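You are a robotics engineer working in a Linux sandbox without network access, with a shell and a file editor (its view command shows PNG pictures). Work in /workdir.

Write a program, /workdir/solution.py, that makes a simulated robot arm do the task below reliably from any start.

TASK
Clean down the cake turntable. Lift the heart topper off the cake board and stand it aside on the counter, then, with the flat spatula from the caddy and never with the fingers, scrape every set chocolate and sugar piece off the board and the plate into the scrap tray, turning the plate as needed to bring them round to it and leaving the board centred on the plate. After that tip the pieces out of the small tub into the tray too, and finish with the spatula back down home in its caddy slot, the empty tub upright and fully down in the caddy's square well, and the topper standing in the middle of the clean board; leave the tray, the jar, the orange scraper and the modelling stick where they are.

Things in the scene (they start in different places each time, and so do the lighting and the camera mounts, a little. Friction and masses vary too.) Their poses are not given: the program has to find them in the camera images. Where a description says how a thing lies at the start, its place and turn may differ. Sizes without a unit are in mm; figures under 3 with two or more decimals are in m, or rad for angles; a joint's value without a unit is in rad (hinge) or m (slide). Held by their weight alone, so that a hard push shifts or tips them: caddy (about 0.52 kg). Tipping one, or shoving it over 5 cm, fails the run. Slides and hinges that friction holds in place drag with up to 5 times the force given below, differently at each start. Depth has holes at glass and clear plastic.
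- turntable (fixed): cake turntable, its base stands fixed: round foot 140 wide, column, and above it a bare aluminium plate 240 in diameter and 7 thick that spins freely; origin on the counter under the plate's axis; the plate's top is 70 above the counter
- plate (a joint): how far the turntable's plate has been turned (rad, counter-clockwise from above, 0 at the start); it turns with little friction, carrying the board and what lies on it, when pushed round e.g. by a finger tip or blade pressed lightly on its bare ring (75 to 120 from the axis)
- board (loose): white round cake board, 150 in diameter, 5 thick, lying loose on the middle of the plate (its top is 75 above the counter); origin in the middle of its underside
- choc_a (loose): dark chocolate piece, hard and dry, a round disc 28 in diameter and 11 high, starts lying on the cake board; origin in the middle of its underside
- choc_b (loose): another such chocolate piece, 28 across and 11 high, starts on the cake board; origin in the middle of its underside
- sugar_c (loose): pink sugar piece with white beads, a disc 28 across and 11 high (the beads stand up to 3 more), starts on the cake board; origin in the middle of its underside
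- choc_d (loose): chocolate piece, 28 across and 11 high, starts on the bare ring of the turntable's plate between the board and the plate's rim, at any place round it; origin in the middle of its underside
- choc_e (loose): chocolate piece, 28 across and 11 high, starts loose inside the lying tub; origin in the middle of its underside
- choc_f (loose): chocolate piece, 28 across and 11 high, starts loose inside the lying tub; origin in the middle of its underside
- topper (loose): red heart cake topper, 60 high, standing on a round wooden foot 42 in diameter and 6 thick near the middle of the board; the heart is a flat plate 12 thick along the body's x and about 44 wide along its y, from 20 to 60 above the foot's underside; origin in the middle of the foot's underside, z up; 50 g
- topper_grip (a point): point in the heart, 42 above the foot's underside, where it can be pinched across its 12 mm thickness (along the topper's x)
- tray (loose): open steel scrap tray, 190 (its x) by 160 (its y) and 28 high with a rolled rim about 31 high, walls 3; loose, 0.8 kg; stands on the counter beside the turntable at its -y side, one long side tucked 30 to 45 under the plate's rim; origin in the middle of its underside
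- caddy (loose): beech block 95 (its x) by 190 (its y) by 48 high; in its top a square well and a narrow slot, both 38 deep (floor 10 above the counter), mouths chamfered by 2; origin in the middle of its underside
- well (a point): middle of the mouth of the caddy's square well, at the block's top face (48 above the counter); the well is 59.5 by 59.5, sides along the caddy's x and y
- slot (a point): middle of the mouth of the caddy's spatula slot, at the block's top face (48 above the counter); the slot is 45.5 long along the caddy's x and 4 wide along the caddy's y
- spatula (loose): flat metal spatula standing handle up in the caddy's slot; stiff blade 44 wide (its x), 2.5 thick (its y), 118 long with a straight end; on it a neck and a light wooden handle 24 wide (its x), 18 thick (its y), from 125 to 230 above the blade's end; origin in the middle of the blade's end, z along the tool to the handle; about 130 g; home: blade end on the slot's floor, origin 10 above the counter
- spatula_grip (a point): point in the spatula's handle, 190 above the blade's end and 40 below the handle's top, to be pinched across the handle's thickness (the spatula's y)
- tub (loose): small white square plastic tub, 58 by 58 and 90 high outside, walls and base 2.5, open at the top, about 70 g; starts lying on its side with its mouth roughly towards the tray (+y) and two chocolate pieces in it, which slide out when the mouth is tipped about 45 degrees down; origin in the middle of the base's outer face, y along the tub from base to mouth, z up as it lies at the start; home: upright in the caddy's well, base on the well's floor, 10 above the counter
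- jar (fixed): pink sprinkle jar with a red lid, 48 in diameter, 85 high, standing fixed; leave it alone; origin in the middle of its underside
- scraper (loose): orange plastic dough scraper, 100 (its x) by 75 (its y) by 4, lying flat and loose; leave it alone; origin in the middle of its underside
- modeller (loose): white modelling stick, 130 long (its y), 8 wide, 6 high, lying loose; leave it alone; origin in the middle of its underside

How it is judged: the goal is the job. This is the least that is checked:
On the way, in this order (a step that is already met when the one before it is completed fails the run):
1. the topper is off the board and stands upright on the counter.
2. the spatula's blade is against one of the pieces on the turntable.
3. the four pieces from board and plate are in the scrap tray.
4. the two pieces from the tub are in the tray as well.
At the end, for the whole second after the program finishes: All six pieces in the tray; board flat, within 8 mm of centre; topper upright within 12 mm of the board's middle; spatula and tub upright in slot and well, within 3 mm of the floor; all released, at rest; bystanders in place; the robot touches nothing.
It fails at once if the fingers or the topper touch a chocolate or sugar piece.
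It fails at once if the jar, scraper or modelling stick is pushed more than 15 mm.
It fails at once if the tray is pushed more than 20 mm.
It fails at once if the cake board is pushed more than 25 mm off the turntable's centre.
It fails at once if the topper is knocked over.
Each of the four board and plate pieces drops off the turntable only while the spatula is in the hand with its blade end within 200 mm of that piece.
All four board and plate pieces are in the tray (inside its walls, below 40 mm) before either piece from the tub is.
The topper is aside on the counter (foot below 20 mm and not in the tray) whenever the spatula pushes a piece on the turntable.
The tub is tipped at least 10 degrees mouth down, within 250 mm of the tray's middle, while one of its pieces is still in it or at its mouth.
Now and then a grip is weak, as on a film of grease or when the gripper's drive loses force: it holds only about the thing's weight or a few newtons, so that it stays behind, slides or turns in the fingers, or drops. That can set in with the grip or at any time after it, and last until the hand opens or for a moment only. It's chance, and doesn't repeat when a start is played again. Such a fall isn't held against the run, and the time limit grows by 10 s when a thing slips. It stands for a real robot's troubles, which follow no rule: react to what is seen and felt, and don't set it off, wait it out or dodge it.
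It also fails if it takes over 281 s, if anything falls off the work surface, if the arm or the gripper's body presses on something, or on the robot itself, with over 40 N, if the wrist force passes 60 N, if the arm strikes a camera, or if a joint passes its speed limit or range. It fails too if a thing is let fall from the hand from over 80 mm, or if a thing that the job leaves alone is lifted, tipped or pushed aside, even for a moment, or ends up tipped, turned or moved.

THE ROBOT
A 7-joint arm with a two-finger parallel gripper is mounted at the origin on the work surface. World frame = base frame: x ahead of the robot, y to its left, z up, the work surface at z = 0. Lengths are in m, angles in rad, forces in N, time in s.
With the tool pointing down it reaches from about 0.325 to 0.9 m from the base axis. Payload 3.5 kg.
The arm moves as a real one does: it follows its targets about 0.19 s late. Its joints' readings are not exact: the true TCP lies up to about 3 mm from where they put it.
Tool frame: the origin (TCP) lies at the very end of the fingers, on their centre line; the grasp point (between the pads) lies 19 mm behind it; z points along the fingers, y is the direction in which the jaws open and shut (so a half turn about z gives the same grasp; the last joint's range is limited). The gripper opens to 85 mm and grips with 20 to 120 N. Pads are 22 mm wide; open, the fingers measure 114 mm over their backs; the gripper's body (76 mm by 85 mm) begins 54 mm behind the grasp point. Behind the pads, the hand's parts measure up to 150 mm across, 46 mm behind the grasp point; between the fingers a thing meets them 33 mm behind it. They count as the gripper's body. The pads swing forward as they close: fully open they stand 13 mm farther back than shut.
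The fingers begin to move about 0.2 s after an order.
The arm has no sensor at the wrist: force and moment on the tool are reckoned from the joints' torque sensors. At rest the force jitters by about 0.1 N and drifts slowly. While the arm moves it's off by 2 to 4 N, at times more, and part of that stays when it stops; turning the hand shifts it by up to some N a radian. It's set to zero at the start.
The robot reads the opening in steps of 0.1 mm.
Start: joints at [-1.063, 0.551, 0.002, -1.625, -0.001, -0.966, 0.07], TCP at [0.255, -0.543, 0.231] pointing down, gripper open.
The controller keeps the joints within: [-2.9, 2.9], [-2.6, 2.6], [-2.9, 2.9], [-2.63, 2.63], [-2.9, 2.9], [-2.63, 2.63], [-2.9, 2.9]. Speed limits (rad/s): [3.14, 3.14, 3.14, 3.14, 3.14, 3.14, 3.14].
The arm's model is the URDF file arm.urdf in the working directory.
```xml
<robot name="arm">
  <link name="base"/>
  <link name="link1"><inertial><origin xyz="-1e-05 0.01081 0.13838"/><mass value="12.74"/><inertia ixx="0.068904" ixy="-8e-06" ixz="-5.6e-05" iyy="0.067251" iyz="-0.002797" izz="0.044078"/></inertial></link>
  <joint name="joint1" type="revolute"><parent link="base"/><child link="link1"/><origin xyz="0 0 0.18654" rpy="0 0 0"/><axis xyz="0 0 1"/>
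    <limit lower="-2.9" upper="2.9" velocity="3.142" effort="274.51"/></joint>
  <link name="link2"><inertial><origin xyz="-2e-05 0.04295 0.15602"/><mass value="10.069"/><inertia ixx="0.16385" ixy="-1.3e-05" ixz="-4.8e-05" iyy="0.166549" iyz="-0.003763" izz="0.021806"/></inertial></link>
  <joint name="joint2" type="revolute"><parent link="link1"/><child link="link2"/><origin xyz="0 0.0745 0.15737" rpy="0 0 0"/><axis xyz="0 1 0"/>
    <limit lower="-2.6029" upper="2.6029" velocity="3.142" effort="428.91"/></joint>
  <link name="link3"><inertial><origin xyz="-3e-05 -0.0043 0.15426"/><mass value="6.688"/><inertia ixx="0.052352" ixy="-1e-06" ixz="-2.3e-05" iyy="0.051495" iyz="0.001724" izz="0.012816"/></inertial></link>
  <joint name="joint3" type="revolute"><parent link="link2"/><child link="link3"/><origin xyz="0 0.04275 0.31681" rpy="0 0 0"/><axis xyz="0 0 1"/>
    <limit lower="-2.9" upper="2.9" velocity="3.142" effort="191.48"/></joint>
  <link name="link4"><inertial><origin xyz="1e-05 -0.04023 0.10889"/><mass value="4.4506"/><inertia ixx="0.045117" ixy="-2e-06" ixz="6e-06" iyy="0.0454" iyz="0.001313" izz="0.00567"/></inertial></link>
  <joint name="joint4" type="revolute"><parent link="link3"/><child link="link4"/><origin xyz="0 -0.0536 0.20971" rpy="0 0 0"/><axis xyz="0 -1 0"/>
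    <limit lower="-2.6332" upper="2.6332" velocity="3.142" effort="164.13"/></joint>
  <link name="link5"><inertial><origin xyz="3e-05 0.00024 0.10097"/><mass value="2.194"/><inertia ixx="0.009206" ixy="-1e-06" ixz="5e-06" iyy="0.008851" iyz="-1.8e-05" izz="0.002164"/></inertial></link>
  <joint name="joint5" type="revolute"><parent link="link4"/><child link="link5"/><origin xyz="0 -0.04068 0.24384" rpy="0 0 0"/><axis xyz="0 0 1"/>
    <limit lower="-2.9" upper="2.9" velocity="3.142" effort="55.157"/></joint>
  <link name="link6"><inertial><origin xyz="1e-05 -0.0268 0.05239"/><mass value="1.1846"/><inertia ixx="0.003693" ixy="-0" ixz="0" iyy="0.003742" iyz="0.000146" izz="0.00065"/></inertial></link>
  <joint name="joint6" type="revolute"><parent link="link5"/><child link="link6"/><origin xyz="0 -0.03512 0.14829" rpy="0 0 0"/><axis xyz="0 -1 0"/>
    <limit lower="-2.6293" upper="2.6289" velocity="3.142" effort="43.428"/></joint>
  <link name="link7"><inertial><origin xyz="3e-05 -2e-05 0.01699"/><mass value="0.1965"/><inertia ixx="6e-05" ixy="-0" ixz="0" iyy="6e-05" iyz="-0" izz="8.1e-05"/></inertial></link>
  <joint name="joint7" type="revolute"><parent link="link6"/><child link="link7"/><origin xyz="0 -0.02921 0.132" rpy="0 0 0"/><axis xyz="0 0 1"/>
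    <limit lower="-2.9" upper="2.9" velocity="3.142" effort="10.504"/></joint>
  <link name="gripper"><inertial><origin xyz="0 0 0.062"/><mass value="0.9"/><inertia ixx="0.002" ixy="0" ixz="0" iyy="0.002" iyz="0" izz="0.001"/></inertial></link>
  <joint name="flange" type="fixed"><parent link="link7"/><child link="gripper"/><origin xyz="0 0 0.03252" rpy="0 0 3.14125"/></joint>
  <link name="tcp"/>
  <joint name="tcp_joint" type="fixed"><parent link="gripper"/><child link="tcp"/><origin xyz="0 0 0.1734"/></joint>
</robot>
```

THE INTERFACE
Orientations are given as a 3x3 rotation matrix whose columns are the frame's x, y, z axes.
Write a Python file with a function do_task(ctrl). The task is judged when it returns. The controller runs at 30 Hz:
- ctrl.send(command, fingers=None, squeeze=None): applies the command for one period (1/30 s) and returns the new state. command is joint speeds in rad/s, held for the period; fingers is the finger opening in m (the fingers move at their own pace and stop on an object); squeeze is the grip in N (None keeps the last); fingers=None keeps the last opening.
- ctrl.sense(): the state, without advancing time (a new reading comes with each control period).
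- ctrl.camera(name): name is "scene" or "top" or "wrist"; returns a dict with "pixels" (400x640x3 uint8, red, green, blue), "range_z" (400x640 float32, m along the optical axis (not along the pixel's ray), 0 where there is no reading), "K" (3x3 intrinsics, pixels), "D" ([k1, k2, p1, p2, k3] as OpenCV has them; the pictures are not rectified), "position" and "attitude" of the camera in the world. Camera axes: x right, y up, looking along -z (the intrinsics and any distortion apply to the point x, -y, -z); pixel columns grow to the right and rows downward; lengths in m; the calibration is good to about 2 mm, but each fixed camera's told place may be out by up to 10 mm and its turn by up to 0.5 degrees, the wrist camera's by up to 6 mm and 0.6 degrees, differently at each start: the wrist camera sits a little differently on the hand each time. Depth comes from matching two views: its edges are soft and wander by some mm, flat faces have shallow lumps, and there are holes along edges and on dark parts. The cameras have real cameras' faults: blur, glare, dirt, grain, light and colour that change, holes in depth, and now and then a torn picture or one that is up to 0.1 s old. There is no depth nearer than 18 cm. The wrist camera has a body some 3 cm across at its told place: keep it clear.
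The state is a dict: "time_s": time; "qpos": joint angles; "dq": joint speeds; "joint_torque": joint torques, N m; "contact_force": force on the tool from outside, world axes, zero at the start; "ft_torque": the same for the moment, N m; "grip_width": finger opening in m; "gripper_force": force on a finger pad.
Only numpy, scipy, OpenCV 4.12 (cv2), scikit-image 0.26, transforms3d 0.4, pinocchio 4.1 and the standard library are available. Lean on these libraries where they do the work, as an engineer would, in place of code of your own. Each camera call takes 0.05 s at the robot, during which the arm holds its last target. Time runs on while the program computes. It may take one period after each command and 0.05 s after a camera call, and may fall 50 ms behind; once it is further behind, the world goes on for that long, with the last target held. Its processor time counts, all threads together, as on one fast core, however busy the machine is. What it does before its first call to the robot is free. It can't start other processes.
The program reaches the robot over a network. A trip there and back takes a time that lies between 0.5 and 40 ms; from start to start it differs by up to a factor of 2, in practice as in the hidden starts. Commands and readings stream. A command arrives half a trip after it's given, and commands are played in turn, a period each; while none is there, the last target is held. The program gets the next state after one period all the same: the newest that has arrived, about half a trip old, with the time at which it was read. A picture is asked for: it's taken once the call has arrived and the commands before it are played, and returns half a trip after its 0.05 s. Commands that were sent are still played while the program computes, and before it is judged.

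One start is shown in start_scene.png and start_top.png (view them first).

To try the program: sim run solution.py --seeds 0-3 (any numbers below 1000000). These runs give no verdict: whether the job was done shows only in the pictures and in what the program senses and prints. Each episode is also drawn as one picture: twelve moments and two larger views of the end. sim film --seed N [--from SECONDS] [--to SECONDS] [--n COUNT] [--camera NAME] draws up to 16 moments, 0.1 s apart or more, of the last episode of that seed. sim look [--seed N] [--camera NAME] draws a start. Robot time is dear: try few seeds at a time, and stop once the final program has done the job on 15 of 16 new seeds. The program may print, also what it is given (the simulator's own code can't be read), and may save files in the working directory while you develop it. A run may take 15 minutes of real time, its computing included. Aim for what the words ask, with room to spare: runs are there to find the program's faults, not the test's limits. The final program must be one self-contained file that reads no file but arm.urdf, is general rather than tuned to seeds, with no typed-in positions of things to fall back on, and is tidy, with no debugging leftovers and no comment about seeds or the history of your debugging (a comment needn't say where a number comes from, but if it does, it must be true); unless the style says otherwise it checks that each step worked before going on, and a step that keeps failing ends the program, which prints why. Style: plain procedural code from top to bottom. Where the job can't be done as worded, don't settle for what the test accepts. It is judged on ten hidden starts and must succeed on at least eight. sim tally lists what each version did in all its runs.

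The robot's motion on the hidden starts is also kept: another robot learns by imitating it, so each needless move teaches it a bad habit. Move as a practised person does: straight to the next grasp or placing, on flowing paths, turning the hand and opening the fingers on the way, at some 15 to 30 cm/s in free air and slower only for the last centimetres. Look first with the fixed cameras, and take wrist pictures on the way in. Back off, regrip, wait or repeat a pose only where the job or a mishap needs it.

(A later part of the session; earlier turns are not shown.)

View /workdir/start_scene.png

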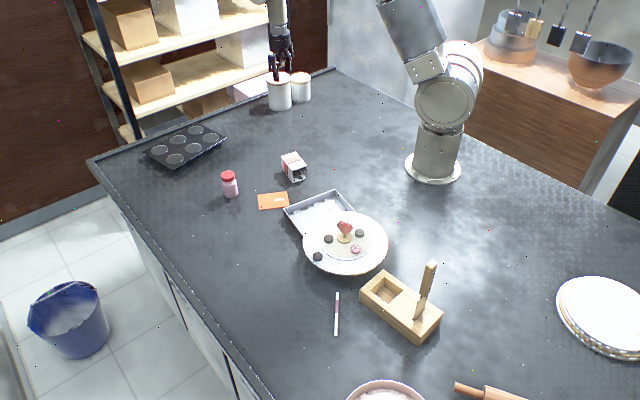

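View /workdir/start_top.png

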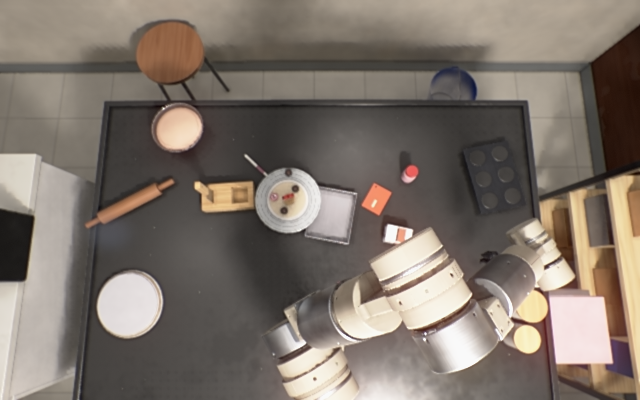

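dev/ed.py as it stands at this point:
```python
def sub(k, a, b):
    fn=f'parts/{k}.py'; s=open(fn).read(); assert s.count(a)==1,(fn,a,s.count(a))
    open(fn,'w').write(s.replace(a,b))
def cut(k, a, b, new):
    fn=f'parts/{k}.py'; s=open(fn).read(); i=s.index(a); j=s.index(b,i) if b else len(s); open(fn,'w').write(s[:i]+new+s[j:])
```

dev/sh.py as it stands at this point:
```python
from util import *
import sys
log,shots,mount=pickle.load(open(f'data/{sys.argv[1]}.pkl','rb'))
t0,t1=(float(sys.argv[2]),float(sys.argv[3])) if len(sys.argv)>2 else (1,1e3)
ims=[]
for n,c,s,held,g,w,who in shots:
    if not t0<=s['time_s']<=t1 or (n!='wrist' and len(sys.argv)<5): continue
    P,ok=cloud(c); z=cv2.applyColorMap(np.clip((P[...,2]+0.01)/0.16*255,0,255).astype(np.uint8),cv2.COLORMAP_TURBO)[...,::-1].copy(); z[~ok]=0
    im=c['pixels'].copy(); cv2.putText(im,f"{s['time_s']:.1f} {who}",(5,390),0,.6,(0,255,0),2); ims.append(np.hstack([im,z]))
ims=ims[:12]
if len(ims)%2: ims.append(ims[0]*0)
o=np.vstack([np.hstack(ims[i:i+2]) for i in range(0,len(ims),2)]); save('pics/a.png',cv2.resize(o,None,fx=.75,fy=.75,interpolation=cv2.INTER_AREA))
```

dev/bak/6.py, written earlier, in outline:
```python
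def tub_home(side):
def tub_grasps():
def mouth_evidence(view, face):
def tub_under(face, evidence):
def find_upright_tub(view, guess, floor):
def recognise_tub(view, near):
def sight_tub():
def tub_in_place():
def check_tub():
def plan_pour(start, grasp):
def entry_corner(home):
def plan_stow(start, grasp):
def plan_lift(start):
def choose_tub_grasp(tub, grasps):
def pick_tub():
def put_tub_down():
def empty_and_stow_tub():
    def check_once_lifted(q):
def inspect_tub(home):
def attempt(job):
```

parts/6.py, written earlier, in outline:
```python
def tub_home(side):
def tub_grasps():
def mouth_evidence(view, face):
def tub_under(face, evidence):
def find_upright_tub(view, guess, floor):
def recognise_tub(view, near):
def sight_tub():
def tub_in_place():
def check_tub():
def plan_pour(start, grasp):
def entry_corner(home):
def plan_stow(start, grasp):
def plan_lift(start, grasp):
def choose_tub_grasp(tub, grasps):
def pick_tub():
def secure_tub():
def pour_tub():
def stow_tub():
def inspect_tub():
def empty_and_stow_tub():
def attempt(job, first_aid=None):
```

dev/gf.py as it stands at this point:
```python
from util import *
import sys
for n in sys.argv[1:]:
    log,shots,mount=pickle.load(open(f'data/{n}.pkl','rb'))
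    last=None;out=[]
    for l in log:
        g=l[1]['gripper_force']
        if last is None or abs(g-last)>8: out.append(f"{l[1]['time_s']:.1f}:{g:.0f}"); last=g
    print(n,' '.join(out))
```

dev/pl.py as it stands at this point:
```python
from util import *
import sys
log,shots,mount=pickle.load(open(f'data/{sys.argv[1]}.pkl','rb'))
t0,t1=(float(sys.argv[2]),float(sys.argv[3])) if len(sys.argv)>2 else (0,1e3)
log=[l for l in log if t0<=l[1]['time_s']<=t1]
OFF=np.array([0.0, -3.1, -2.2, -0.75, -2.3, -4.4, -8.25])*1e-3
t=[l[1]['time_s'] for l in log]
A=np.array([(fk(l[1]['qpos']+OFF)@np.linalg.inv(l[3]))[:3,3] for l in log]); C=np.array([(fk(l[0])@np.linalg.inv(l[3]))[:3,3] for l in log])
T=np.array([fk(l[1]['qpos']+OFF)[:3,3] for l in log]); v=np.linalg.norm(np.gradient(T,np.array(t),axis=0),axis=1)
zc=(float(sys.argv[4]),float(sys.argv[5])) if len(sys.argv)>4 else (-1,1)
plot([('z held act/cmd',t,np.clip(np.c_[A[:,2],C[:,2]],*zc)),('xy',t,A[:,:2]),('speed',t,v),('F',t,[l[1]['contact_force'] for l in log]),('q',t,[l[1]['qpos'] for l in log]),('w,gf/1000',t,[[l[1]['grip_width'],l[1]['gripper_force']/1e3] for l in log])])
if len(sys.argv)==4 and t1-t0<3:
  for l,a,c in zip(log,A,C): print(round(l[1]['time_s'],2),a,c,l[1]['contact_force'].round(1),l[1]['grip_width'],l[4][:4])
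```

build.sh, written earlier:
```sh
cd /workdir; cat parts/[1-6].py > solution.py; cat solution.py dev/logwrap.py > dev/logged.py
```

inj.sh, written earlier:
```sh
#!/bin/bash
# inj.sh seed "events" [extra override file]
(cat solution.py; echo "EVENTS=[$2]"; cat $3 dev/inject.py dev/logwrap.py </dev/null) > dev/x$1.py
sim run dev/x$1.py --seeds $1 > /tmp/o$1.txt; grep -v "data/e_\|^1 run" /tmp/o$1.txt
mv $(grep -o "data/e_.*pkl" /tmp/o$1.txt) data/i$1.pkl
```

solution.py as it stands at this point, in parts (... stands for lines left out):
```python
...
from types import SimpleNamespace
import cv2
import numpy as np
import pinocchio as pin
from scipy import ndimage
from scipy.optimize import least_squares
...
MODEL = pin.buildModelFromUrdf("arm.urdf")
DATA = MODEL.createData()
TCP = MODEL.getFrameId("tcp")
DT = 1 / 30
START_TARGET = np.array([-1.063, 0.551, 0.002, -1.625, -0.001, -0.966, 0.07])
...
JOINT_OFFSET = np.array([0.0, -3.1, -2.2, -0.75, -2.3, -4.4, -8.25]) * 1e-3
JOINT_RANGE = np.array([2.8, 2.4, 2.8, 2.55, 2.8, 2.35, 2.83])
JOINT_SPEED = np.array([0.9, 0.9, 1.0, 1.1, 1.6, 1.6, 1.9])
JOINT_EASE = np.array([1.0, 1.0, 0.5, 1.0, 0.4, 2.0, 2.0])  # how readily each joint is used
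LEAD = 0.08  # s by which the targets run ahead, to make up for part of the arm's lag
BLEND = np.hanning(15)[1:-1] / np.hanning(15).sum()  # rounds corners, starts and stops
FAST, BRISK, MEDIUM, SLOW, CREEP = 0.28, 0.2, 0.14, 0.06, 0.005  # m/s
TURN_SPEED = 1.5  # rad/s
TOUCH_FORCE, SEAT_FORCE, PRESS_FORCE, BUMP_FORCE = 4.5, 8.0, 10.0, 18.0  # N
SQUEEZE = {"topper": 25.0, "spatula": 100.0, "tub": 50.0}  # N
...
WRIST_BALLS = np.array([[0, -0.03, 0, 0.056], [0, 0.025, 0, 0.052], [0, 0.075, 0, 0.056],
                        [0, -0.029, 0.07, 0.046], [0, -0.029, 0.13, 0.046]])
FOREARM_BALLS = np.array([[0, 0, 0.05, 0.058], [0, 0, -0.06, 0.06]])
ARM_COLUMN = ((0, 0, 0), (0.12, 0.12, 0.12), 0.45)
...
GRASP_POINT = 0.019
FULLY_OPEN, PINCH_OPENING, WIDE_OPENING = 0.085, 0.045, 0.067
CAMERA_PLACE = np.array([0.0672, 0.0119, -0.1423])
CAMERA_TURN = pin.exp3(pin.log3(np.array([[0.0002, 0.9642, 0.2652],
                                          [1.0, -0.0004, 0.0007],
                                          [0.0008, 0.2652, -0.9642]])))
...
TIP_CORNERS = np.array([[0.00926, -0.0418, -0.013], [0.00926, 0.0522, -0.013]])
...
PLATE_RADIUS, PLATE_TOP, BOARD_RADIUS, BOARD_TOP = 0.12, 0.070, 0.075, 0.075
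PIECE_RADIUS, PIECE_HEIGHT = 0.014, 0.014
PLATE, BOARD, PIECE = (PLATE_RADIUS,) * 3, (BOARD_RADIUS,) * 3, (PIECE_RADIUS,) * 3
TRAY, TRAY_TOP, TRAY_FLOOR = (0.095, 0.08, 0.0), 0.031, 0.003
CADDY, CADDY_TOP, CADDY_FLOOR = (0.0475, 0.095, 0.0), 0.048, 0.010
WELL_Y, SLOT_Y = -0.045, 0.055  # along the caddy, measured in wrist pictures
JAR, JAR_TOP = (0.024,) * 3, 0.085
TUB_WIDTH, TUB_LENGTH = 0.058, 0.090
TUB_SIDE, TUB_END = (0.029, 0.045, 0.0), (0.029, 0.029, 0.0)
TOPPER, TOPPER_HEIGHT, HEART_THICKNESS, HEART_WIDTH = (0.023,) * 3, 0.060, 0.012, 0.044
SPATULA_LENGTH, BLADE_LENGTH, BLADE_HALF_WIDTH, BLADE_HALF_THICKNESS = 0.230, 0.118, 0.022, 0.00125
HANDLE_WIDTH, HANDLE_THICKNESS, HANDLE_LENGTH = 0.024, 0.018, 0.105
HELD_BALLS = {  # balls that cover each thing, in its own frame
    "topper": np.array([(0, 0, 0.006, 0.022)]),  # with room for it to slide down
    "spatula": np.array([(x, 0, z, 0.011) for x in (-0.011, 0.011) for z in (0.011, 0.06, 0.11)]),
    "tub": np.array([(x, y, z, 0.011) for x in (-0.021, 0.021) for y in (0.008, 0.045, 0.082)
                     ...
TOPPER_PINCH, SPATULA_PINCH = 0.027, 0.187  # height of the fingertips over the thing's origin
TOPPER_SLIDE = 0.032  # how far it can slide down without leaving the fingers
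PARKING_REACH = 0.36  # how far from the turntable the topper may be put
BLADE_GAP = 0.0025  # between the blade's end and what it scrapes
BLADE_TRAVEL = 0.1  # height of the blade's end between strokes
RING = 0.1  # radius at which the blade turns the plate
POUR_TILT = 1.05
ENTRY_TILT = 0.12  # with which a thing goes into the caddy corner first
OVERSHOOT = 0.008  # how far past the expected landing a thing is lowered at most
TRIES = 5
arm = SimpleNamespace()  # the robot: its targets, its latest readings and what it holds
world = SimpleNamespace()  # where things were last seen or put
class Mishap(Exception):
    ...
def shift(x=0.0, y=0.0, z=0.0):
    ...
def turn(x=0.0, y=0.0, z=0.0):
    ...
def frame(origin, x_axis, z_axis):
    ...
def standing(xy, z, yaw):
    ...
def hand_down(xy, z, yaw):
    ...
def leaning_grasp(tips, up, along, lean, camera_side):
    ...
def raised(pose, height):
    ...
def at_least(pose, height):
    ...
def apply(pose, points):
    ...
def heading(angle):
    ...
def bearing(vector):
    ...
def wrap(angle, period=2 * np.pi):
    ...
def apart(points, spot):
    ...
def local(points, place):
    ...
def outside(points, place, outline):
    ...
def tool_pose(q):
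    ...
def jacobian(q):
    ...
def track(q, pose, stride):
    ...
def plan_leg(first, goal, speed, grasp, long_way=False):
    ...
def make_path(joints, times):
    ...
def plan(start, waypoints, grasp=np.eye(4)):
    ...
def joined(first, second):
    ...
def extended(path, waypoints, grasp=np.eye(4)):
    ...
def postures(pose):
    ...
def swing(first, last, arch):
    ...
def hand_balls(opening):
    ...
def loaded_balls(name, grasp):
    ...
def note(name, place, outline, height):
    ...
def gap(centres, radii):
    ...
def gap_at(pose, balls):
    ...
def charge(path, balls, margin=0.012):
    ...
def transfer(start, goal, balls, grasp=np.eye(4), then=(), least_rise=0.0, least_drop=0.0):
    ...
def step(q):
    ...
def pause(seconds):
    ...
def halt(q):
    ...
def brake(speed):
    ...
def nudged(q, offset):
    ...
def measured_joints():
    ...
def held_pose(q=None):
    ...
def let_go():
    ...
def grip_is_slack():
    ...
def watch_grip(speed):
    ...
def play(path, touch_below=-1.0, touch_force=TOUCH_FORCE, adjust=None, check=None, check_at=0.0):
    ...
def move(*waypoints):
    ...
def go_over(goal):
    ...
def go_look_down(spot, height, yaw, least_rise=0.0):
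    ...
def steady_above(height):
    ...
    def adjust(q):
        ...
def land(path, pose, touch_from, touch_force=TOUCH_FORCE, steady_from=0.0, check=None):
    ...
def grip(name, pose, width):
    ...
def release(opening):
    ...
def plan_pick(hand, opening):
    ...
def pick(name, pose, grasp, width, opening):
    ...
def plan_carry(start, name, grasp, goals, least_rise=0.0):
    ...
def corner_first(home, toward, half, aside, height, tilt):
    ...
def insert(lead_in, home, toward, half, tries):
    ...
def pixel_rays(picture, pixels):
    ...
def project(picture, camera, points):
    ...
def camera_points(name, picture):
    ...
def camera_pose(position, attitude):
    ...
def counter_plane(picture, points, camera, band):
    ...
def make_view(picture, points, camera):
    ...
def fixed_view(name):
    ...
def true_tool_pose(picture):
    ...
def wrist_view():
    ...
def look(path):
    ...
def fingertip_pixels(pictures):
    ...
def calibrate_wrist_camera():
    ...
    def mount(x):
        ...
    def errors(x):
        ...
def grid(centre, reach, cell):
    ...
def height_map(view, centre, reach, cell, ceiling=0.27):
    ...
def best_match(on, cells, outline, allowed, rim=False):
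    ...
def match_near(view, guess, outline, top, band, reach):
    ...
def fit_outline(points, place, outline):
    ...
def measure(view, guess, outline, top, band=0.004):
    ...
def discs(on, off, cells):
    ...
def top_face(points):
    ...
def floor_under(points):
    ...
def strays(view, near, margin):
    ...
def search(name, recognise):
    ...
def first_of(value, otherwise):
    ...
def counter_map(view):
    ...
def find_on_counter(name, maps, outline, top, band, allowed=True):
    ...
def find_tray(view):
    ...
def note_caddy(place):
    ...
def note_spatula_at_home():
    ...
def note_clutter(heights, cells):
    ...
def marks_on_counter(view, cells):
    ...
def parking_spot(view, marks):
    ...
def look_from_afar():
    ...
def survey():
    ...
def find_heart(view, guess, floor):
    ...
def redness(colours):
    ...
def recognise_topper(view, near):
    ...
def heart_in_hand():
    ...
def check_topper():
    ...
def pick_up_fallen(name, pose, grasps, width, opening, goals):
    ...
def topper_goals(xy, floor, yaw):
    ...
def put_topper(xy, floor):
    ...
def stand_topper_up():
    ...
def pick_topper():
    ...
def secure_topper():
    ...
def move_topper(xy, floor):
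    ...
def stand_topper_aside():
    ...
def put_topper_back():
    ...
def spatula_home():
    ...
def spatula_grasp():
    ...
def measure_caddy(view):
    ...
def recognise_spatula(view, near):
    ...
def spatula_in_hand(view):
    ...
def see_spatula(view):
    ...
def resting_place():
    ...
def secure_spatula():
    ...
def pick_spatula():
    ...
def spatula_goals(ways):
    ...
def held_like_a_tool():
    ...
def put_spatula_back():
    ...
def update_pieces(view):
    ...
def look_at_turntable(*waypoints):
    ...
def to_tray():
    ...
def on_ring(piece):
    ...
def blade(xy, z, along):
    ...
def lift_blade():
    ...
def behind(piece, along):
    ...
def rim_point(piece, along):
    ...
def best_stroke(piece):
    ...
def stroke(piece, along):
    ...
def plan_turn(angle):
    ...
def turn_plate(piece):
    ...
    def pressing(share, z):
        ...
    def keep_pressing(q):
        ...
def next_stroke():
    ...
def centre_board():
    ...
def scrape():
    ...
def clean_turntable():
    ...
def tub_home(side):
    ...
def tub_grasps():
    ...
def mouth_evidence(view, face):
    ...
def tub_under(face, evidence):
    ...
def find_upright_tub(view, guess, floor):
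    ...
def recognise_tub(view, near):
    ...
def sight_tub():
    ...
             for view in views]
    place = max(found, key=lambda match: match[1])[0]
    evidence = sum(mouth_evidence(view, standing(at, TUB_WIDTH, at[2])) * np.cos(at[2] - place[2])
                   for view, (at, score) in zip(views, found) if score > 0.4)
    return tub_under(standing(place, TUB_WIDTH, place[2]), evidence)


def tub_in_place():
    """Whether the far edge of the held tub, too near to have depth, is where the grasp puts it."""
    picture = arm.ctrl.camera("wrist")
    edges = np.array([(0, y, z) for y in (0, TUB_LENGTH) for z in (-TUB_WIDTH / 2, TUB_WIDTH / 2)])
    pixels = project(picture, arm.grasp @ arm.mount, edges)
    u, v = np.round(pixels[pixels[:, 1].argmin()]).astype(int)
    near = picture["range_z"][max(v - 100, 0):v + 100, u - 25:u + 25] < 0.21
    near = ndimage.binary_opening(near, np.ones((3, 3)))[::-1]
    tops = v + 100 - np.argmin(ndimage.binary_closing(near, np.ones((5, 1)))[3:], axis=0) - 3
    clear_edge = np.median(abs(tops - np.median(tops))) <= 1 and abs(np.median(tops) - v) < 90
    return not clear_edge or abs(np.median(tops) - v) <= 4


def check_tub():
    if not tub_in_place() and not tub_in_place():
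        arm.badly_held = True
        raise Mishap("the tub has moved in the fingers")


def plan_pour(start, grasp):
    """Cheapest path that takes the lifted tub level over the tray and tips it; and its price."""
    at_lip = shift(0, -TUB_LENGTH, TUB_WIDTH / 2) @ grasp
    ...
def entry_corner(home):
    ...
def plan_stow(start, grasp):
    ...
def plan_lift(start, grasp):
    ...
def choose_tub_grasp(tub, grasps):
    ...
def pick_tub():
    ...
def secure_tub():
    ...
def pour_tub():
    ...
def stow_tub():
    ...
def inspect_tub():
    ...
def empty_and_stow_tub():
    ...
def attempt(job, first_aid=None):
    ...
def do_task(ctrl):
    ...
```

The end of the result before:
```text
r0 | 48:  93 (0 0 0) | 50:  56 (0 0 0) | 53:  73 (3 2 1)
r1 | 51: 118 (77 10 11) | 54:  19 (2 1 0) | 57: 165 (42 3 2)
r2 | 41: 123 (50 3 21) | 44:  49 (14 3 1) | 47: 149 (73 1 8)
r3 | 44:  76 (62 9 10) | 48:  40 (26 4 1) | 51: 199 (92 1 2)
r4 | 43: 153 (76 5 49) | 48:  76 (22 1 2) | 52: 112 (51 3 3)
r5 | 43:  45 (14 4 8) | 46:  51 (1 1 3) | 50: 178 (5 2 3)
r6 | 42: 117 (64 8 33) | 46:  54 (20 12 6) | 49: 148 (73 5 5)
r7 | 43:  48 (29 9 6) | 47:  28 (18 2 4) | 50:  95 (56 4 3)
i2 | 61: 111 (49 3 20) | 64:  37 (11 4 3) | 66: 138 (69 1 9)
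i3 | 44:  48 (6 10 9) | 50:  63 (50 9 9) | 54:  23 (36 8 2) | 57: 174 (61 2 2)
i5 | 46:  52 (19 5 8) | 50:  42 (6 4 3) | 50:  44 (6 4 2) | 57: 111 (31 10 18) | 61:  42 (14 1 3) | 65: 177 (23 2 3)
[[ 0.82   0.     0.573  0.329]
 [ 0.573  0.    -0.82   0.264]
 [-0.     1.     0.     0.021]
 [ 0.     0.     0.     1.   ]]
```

```bash
cd /workdir && python3 - <<'E'
import sys; sys.path.insert(0,'dev')
from ed import *
cut(6,'def tub_in_place','def check_tub','''def tub_in_place():
    """Whether the far edge of the held tub, too near to have depth, is where the grasp puts it.
    Other things make holes in the depth too, so an edge in the colours there overrules a hole."""
    picture = arm.ctrl.camera("wrist")
    edges = np.array([(0, y, z) for y in (0, TUB_LENGTH) for z in (-TUB_WIDTH / 2, TUB_WIDTH / 2)])
    pixels = project(picture, arm.grasp @ arm.mount, edges)
    u, v = np.round(pixels[pixels[:, 1].argmin()]).astype(int)
    near = picture["range_z"][max(v - 100, 0):v + 100, u - 25:u + 25] < 0.21
    near = ndimage.binary_opening(near, np.ones((3, 3)))[::-1]
    rises = np.argmin(ndimage.binary_closing(near, np.ones((5, 1)))[3:], axis=0) + 3 - 100
    rise = np.median(rises)
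    colours = picture["pixels"][v - 5:v + 6, u - 25:u + 25].mean(axis=1)
    unclear = np.median(abs(rises - rise)) > 1 or abs(rise) > 90
    return unclear or abs(rise) <= 4 or rise > 0 and abs(colours[4:] - colours[:-4]).max() > 30


''')
E
sh dev/build.sh
cat > dev/top.py <<'E'

_hih = heart_in_hand
def heart_in_hand():
    r = _hih(); print(f"  rows {r:.1f} at {arm.state['time_s']:.1f}"); return r
_attempt = attempt
def attempt(job, aid=None):
    if job in (clean_turntable, put_spatula_back, empty_and_stow_tub): return
    _attempt(job, aid)
    if job is put_topper_back:
        for _ in range(ROUNDS):
            _attempt(stand_topper_aside, aid); _attempt(put_topper_back, aid)
E
dev/inj.sh 3 "('topper',1,1.0,.001,.07),('topper',2,0.8,.004,.25)];ROUNDS=0;[" dev/top.py > /tmp/a1 &
dev/inj.sh 4 "('topper',1,1.1,.004,.25),('topper',4,0.55,.004,.25)];ROUNDS=1;[" dev/top.py > /tmp/a2 &
dev/inj.sh 6 "('topper',1,0.3,.001,.1),('topper',2,1.0,.004,.25)];ROUNDS=0;[" dev/top.py > /tmp/a3 &
wait; cat /tmp/a1 /tmp/a2 /tmp/a3
```

```text
seed 3: ran (20.05 s, 2.08 s of it while the program computed)
  peaks (forces smoothed over 0.04 s; joint_speed as a share of its limit): {'wrist_N': 4.42, 'joint_speed': 0.47}
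  printed:
      rows 18.7 at 5.8
    inject ('topper', 1, 1.0, 0.001, 0.07) at 6.8 [0.474 0.082 0.183]
    At 7.1 s the grip on the topper went slack.
    At 7.3 s the topper slipped out of the fingers.
    inject ('topper', 2, 0.8, 0.004, 0.25) at 12.8 [0.387 0.133 0.109]
    At 13.2 s the grip on the topper went slack.
    At 13.5 s the topper slipped out of the fingers.
    At 18.8 s the topper slipped out of the fingers.
    Stopped: 'stand topper aside' went wrong 5 times.
seed 3 drawn, picture: /workdir/pics/film_50_3.png
seed 4: ran (46.55 s, 0.97 s of it while the program computed)
  peaks (forces smoothed over 0.04 s; joint_speed as a share of its limit): {'wrist_N': 21.92, 'joint_speed': 0.6}
  printed:
      rows 10.4 at 5.8
    inject ('topper', 1, 1.1, 0.004, 0.25) at 6.9 [0.476 0.181 0.176]
    At 7.3 s the grip on the topper went slack.
    At 7.6 s the topper slipped out of the fingers.
      rows 12.0 at 23.6
      rows 11.9 at 23.9
      rows 13.4 at 27.1
    At 27.4 s the grip on the topper went slack.
    inject ('topper', 4, 0.55, 0.004, 0.25) at 27.7 [0.36  0.262 0.003]
      rows 11.9 at 29.4
      rows 11.0 at 30.9
      rows 12.9 at 35.6
      rows 13.8 at 37.5
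      rows 14.1 at 40.8
      rows 12.7 at 42.4
    Done after 45.2 s.
seed 4 drawn, picture: /workdir/pics/film_49_4.png
seed 6: ran (22.29 s, 0.73 s of it while the program computed)
  peaks (forces smoothed over 0.04 s; joint_speed as a share of its limit): {'wrist_N': 2.18, 'joint_speed': 0.47}
  printed:
      rows 13.1 at 5.9
    inject ('topper', 1, 0.3, 0.001, 0.1) at 6.2 [ 0.583 -0.029  0.082]
    At 6.6 s the grip on the topper went slack.
    At 6.8 s the topper slipped out of the fingers.
      rows 12.5 at 10.8
    inject ('topper', 2, 1.0, 0.004, 0.25) at 11.8 [ 0.562 -0.014  0.187]
    At 12.2 s the grip on the topper went slack.
    At 12.5 s the topper slipped out of the fingers.
    Stopped: the topper is nowhere to be found.
seed 6 drawn, picture: /workdir/pics/film_48_6.png
```

```bash
cd /workdir && python3 dev/sh.py i3 5 21; cp pics/a.png pics/a3.png; python3 dev/sh.py i6 5 23; sim film --seed 3 --from 6.5 --to 19.5 --n 16 --camera wrist;  sim film --seed 4 --from 7 --to 24 --n 16; python3 dev/gf.py i3 i4 i6
```

View /workdir/pics/a3.png

View /workdir/pics/a.png

```text
picture: /workdir/pics/part_6_3.png
picture: /workdir/pics/part_7_4.png
i3 0.6:0 5.7:27 7.0:0 11.8:25 13.0:0 18.0:25 18.6:0
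i4 0.6:0 5.7:27 7.1:0 13.7:29 19.2:0 23.5:8 23.5:25 25.3:0 27.0:8 27.0:25 27.3:6 28.2:27 28.5:0 29.3:26 32.4:0 35.5:27 39.1:0 40.8:25 43.8:0
i6 0.6:0 5.8:9 5.8:26 6.5:0 10.7:8 10.7:26 12.1:0
```

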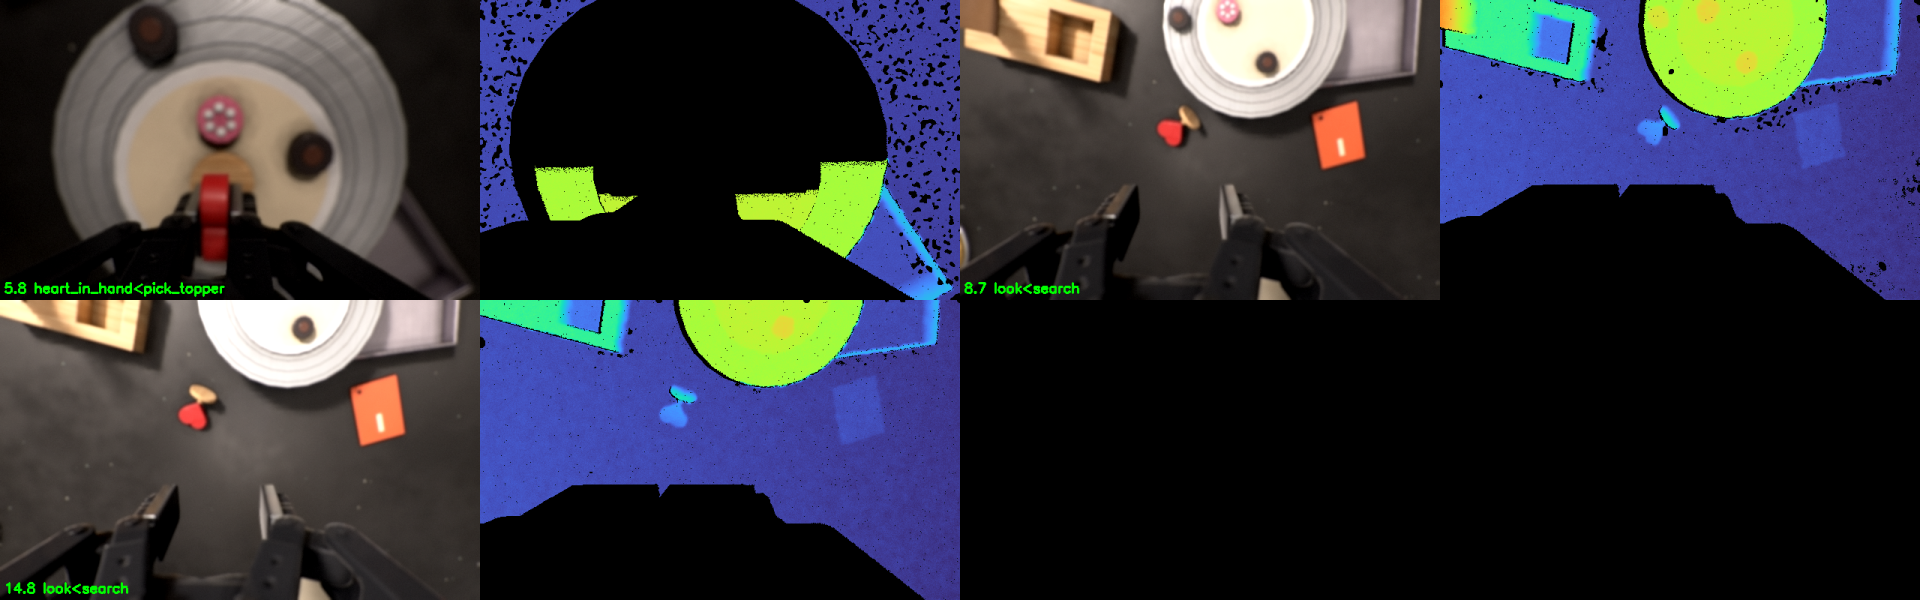

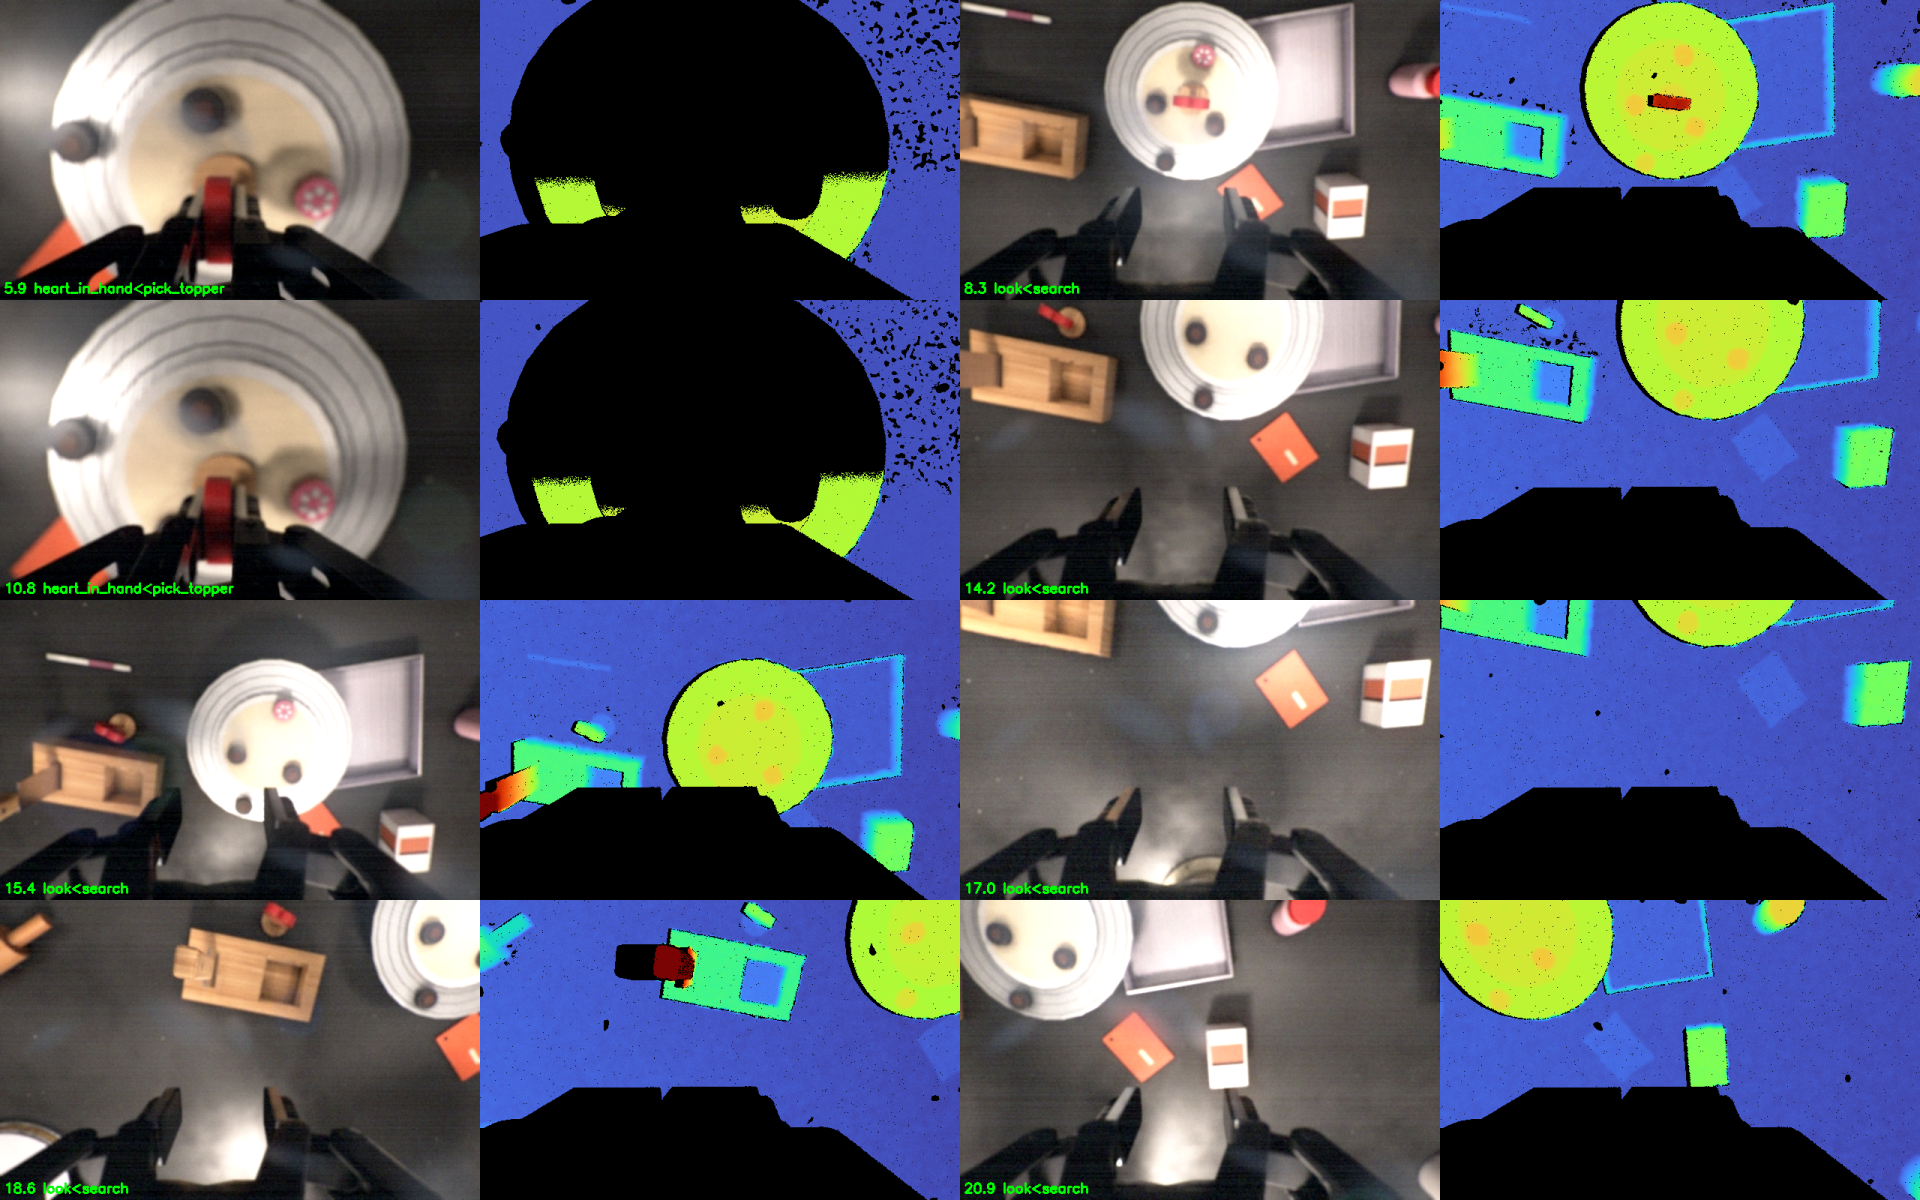

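```bash
cd /workdir && cat > dev/t8.py <<'E'
import sys,pickle,glob; sys.path.insert(0,'.')
import solution as S
from solution import *
np.set_printoptions(precision=3,suppress=True,linewidth=200)
for n in sys.argv[1:]:
  log,shots,mount=pickle.load(open(f'data/{n}.pkl','rb'))
  for nm,p,st,held,g,w,who in shots:
    if 'search' not in who or 'topper' not in w['lost']: continue
    vars(world).update(w); arm.state=st; arm.mount=mount; arm.rays={}; arm.ctrl=SimpleNamespace(camera=lambda n:p)
    v=wrist_view(); near=v.camera[:2,3]; r=recognise_topper(v,near)
    print(n,round(st['time_s'],1),None if r is None else (r[:3,3],r[:3,2]))
    for pts,col in strays(v,near,.006): print('    ',len(pts),(redness(col)>.3).sum(),np.percentile(redness(col),[10,50,90]),pts.mean(0),np.ptp(pts,axis=0),pts[:,2].max())
E
python3 dev/t8.py i6 i3 i4; python3 dev/pl.py i3 17.7 18.9 | cut -c1-110
```

View /workdir/pics/part_6_3.png

```text
i6 8.3 (array([ 0.585, -0.029,  0.075]), array([0., 0., 1.]))
     1444 478 [0.089 0.147 0.383] [ 0.587 -0.03   0.107] [0.042 0.054 0.059] 0.13699020445346832
     728 0 [0.104 0.18  0.23 ] [ 0.64  -0.044  0.085] [0.029 0.027 0.012] 0.09039323031902313
     685 0 [0.027 0.042 0.068] [0.578 0.019 0.085] [0.03 0.03 0.01] 0.08835634589195251
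     649 0 [0.03  0.043 0.07 ] [ 0.549 -0.061  0.084] [0.029 0.029 0.011] 0.08922751247882843
     646 0 [0.026 0.038 0.25 ] [0.706 0.251 0.005] [0.018 0.112 0.005] 0.008246543817222118
     472 0 [0.009 0.022 0.061] [0.496 0.009 0.081] [0.027 0.028 0.006] 0.08359718322753906
     259 0 [0.04  0.051 0.065] [ 0.625 -0.282  0.009] [0.21  0.047 0.019] 0.02157718315720558
     204 0 [0.011 0.019 0.03 ] [ 0.46  -0.069  0.015] [0.06  0.159 0.053] 0.05656982958316803
     171 0 [0.012 0.035 0.051] [ 0.635 -0.149  0.017] [0.109 0.052 0.04 ] 0.04626489803195
i6 14.2 None
     1387 601 [0.151 0.218 0.56 ] [0.604 0.206 0.027] [0.043 0.05  0.059] 0.061908554285764694
     797 0 [0.054 0.069 0.103] [ 0.548 -0.06   0.085] [0.029 0.032 0.011] 0.08914145827293396
     781 0 [0.053 0.068 0.117] [0.578 0.019 0.084] [0.03  0.03  0.011] 0.08852894604206085
     503 0 [0.04  0.067 0.143] [0.495 0.009 0.081] [0.025 0.026 0.006] 0.08426185697317123
     192 0 [0.027 0.035 0.043] [ 0.575 -0.163  0.019] [0.124 0.045 0.049] 0.054831381887197495
     152 0 [0.02  0.037 0.049] [ 0.469 -0.076  0.013] [0.041 0.118 0.043] 0.045716460794210434
i6 15.4 None
     1376 747 [0.155 0.35  0.56 ] [0.607 0.206 0.031] [0.051 0.068 0.059] 0.0617702417075634
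     777 0 [0.047 0.162 0.182] [ 0.634 -0.335  0.021] [0.107 0.118 0.046] 0.04880564287304878
     696 0 [0.065 0.123 0.186] [ 0.641 -0.044  0.085] [0.03  0.029 0.012] 0.08970429748296738
     594 0 [0.042 0.06  0.097] [0.578 0.018 0.084] [0.032 0.031 0.01 ] 0.08835803717374802
     589 0 [0.044 0.062 0.1  ] [ 0.549 -0.061  0.084] [0.033 0.03  0.011] 0.08921871334314346
     539 0 [0.027 0.054 0.237] [0.705 0.246 0.005] [0.021 0.087 0.006] 0.008710217662155628
     344 0 [0.02  0.028 0.036] [ 0.59  -0.156  0.024] [0.178 0.07  0.051] 0.057062145322561264
     337 0 [0.025 0.04  0.259] [ 0.478 -0.156  0.011] [0.083 0.192 0.055] 0.05771704763174057
i6 17.0 None
     649 0 [0.004 0.017 0.078] [0.495 0.009 0.081] [0.027 0.026 0.006] 0.08382733911275864
i6 18.6 None
     1402 800 [0.16  0.353 0.536] [0.603 0.21  0.032] [0.049 0.054 0.059] 0.06228364631533623
     869 0 [0.025 0.042 0.088] [0.579 0.02  0.084] [0.028 0.033 0.011] 0.08890192210674286
     534 0 [0.035 0.069 0.146] [0.497 0.011 0.081] [0.026 0.026 0.006] 0.08410507440567017
i6 20.9 None
     925 0 [0.    0.029 0.076] [0.577 0.018 0.084] [0.029 0.033 0.011] 0.08900266140699387
     780 0 [0.016 0.03  0.073] [ 0.548 -0.061  0.084] [0.029 0.034 0.01 ] 0.08850575983524323
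     522 0 [0.015 0.042 0.119] [0.496 0.008 0.081] [0.025 0.026 0.006] 0.0835847556591034
i3 8.7 (array([0.387, 0.132, 0.023]), array([-0.598,  0.759, -0.257]))
     1503 920 [0.133 0.489 0.585] [0.37  0.154 0.018] [0.069 0.073 0.039] 0.04176875576376915
     860 0 [0.058 0.161 0.249] [0.526 0.085 0.085] [0.027 0.03  0.012] 0.08959753066301346
     757 0 [0.069 0.095 0.179] [0.465 0.033 0.085] [0.03  0.03  0.011] 0.08900604397058487
     610 0 [0.051 0.08  0.155] [0.52  0.146 0.081] [0.025 0.025 0.006] 0.08438771218061447
     431 0 [0.032 0.044 0.058] [ 0.453 -0.056  0.022] [0.181 0.168 0.056] 0.059449322521686554
i3 14.8 (array([0.382, 0.169, 0.023]), array([-0.873,  0.414, -0.257]))
     1607 962 [0.116 0.468 0.565] [0.358 0.18  0.018] [0.071 0.065 0.041] 0.043633438646793365
     810 0 [0.058 0.085 0.168] [0.465 0.033 0.084] [0.029 0.031 0.011] 0.08894333988428116
     270 0 [0.028 0.042 0.051] [ 0.45  -0.065  0.021] [0.124 0.105 0.057] 0.05962883681058884
     156 30 [0.294 0.295 0.3  ] [ 0.358 -0.141  0.005] [0.014 0.018 0.004] 0.006815792061388493
i4 8.7 (array([0.286, 0.281, 0.021]), array([ 0.931, -0.364,  0.   ]))
     927 459 [0.163 0.299 0.709] [0.305 0.272 0.027] [0.076 0.054 0.043] 0.045847561210393906
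     811 0 [0.088 0.137 0.212] [0.52  0.184 0.085] [0.028 0.03  0.011] 0.08865158259868622
     794 0 [0.054 0.159 0.25 ] [0.498 0.112 0.085] [0.031 0.031 0.012] 0.0904364362359047
     564 0 [0.09  0.126 0.173] [0.463 0.074 0.081] [0.026 0.026 0.006] 0.08357606828212738
     314 0 [0.041 0.057 0.08 ] [0.472 0.032 0.019] [0.139 0.122 0.054] 0.05687052011489868
i4 9.8 (array([0.284, 0.281, 0.021]), array([ 0.937, -0.35 ,  0.   ]))
     905 0 [0.    0.    0.053] [0.186 0.612 0.023] [0.015 0.111 0.025] 0.02824356220662594
     863 432 [0.148 0.303 0.692] [0.306 0.272 0.027] [0.071 0.052 0.043] 0.04590136185288429
i4 21.2 (array([0.36 , 0.261, 0.   ]), array([0., 0., 1.]))
     834 446 [0.166 0.361 0.583] [0.359 0.26  0.032] [0.051 0.042 0.06 ] 0.06254221498966217
     668 0 [0.079 0.112 0.16 ] [0.463 0.075 0.081] [0.027 0.029 0.006] 0.08411702513694763
     160 0 [0.042 0.057 0.08 ] [0.457 0.033 0.015] [0.059 0.068 0.052] 0.05470165237784386
17.73 [0.3421 0.189  0.0143] [0.3417 0.1882 0.0141] [-0.7  0.4 -1.4] 0.067035 ['step', 'pause', 'grip', 'pick'
17.76 [0.3421 0.189  0.0143] [0.3417 0.1882 0.0141] [-0.6  0.4 -1.4] 0.067035 ['step', 'pause', 'grip', 'pick'
17.79 [0.3421 0.189  0.0143] [0.3417 0.1882 0.0141] [-0.5  0.4 -1.5] 0.06343800000000001 ['step', 'pause', 'gr
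17.82 [0.3421 0.189  0.0143] [0.3417 0.1882 0.0141] [-0.5  0.4 -1.6] 0.05886 ['step', 'pause', 'grip', 'pick']
17.86 [0.3421 0.189  0.0142] [0.3417 0.1882 0.0141] [-0.6  0.5 -1.5] 0.053955 ['step', 'pause', 'grip', 'pick'
17.89 [0.3421 0.189  0.0142] [0.3417 0.1882 0.0141] [-0.5  0.5 -1.5] 0.048941000000000005 ['step', 'pause', 'g
17.93 [0.3421 0.1889 0.0142] [0.3417 0.1882 0.0141] [-0.8  0.3 -1.1] 0.043927 ['step', 'pause', 'grip', 'pick'
17.96 [0.3422 0.1888 0.0143] [0.3417 0.1882 0.0141] [-0.7  0.5  0.6] 0.040330000000000005 ['step', 'pause', 'g
17.99 [0.3422 0.1888 0.0143] [0.3417 0.1882 0.0141] [-1.4  1.   1.5] 0.039785 ['step', 'pause', 'grip', 'pick'
18.02 [0.3422 0.1888 0.0143] [0.3417 0.1882 0.0141] [-1.9  1.2  1.8] 0.039676 ['step', 'pause', 'grip', 'pick'
18.06 [0.3422 0.1888 0.0143] [0.3417 0.1882 0.0141] [-1.9  1.2  1.7] 0.039676 ['step', 'pause', 'grip', 'pick'
18.09 [0.3422 0.1888 0.0143] [0.3417 0.1882 0.0141] [-1.9  1.3  1.8] 0.039676 ['step', 'pause', 'grip', 'pick'
18.35 [0.3821 0.1699 0.0228] [0.3815 0.1693 0.0226] [-2.   1.5  2.9] 0.039676 ['step', 'play', 'land', 'put_to
18.38 [0.3821 0.1699 0.0228] [0.3815 0.1693 0.0226] [-1.9  1.5  3. ] 0.039676 ['step', 'play', 'land', 'put_to
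18.42 [0.3821 0.1699 0.0228] [0.3815 0.1693 0.0229] [-1.9  1.5  2.8] 0.039676 ['step', 'play', 'land', 'put_to
18.45 [0.3821 0.1699 0.0228] [0.3815 0.1693 0.0235] [-1.8  1.6  2.6] 0.039676 ['step', 'play', 'land', 'put_to
18.48 [0.3821 0.1699 0.0228] [0.3815 0.1694 0.0247] [-1.   1.4  2. ] 0.039676 ['step', 'play', 'land', 'put_to
18.52 [0.3819 0.1698 0.0229] [0.3815 0.1693 0.0266] [ 0.9  0.4 -1.4] 0.039676 ['step', 'play', 'land', 'put_to
18.55 [0.3814 0.1691 0.0235] [0.3815 0.1693 0.0295] [-0.2  0.5 -3.5] 0.039567000000000005 ['step', 'play', 'la
18.58 [0.3813 0.1683 0.0255] [0.3816 0.1695 0.0332] [-0.5 -0.1 -3.7] 0.038913 ['step', 'play', 'land', 'put_to
18.62 [0.3814 0.168  0.0287] [0.3818 0.1697 0.0375] [ 0.5  0.8 -3.4] 0.034553 ['step', 'play', 'land', 'put_to
18.65 [0.3419 0.1869 0.0243] [0.3419 0.188  0.0335] [-0.5  0.3 -3.4] 0.029321000000000003 ['step', 'brake', 'w
18.68 [0.3422 0.187  0.0289] [0.3419 0.1878 0.0369] [-1.1  0.9 -2.5] 0.02398 ['step', 'brake', 'watch_grip', '
18.72 [0.3425 0.1874 0.0333] [0.342  0.1877 0.0392] [-1.1  0.2 -0.8] 0.018639000000000003 ['step', 'brake', 'w
18.75 [0.3425 0.188  0.0369] [0.342  0.1876 0.0403] [-0.7 -0.4 -1.7] 0.013298 ['step', 'brake', 'watch_grip',
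```

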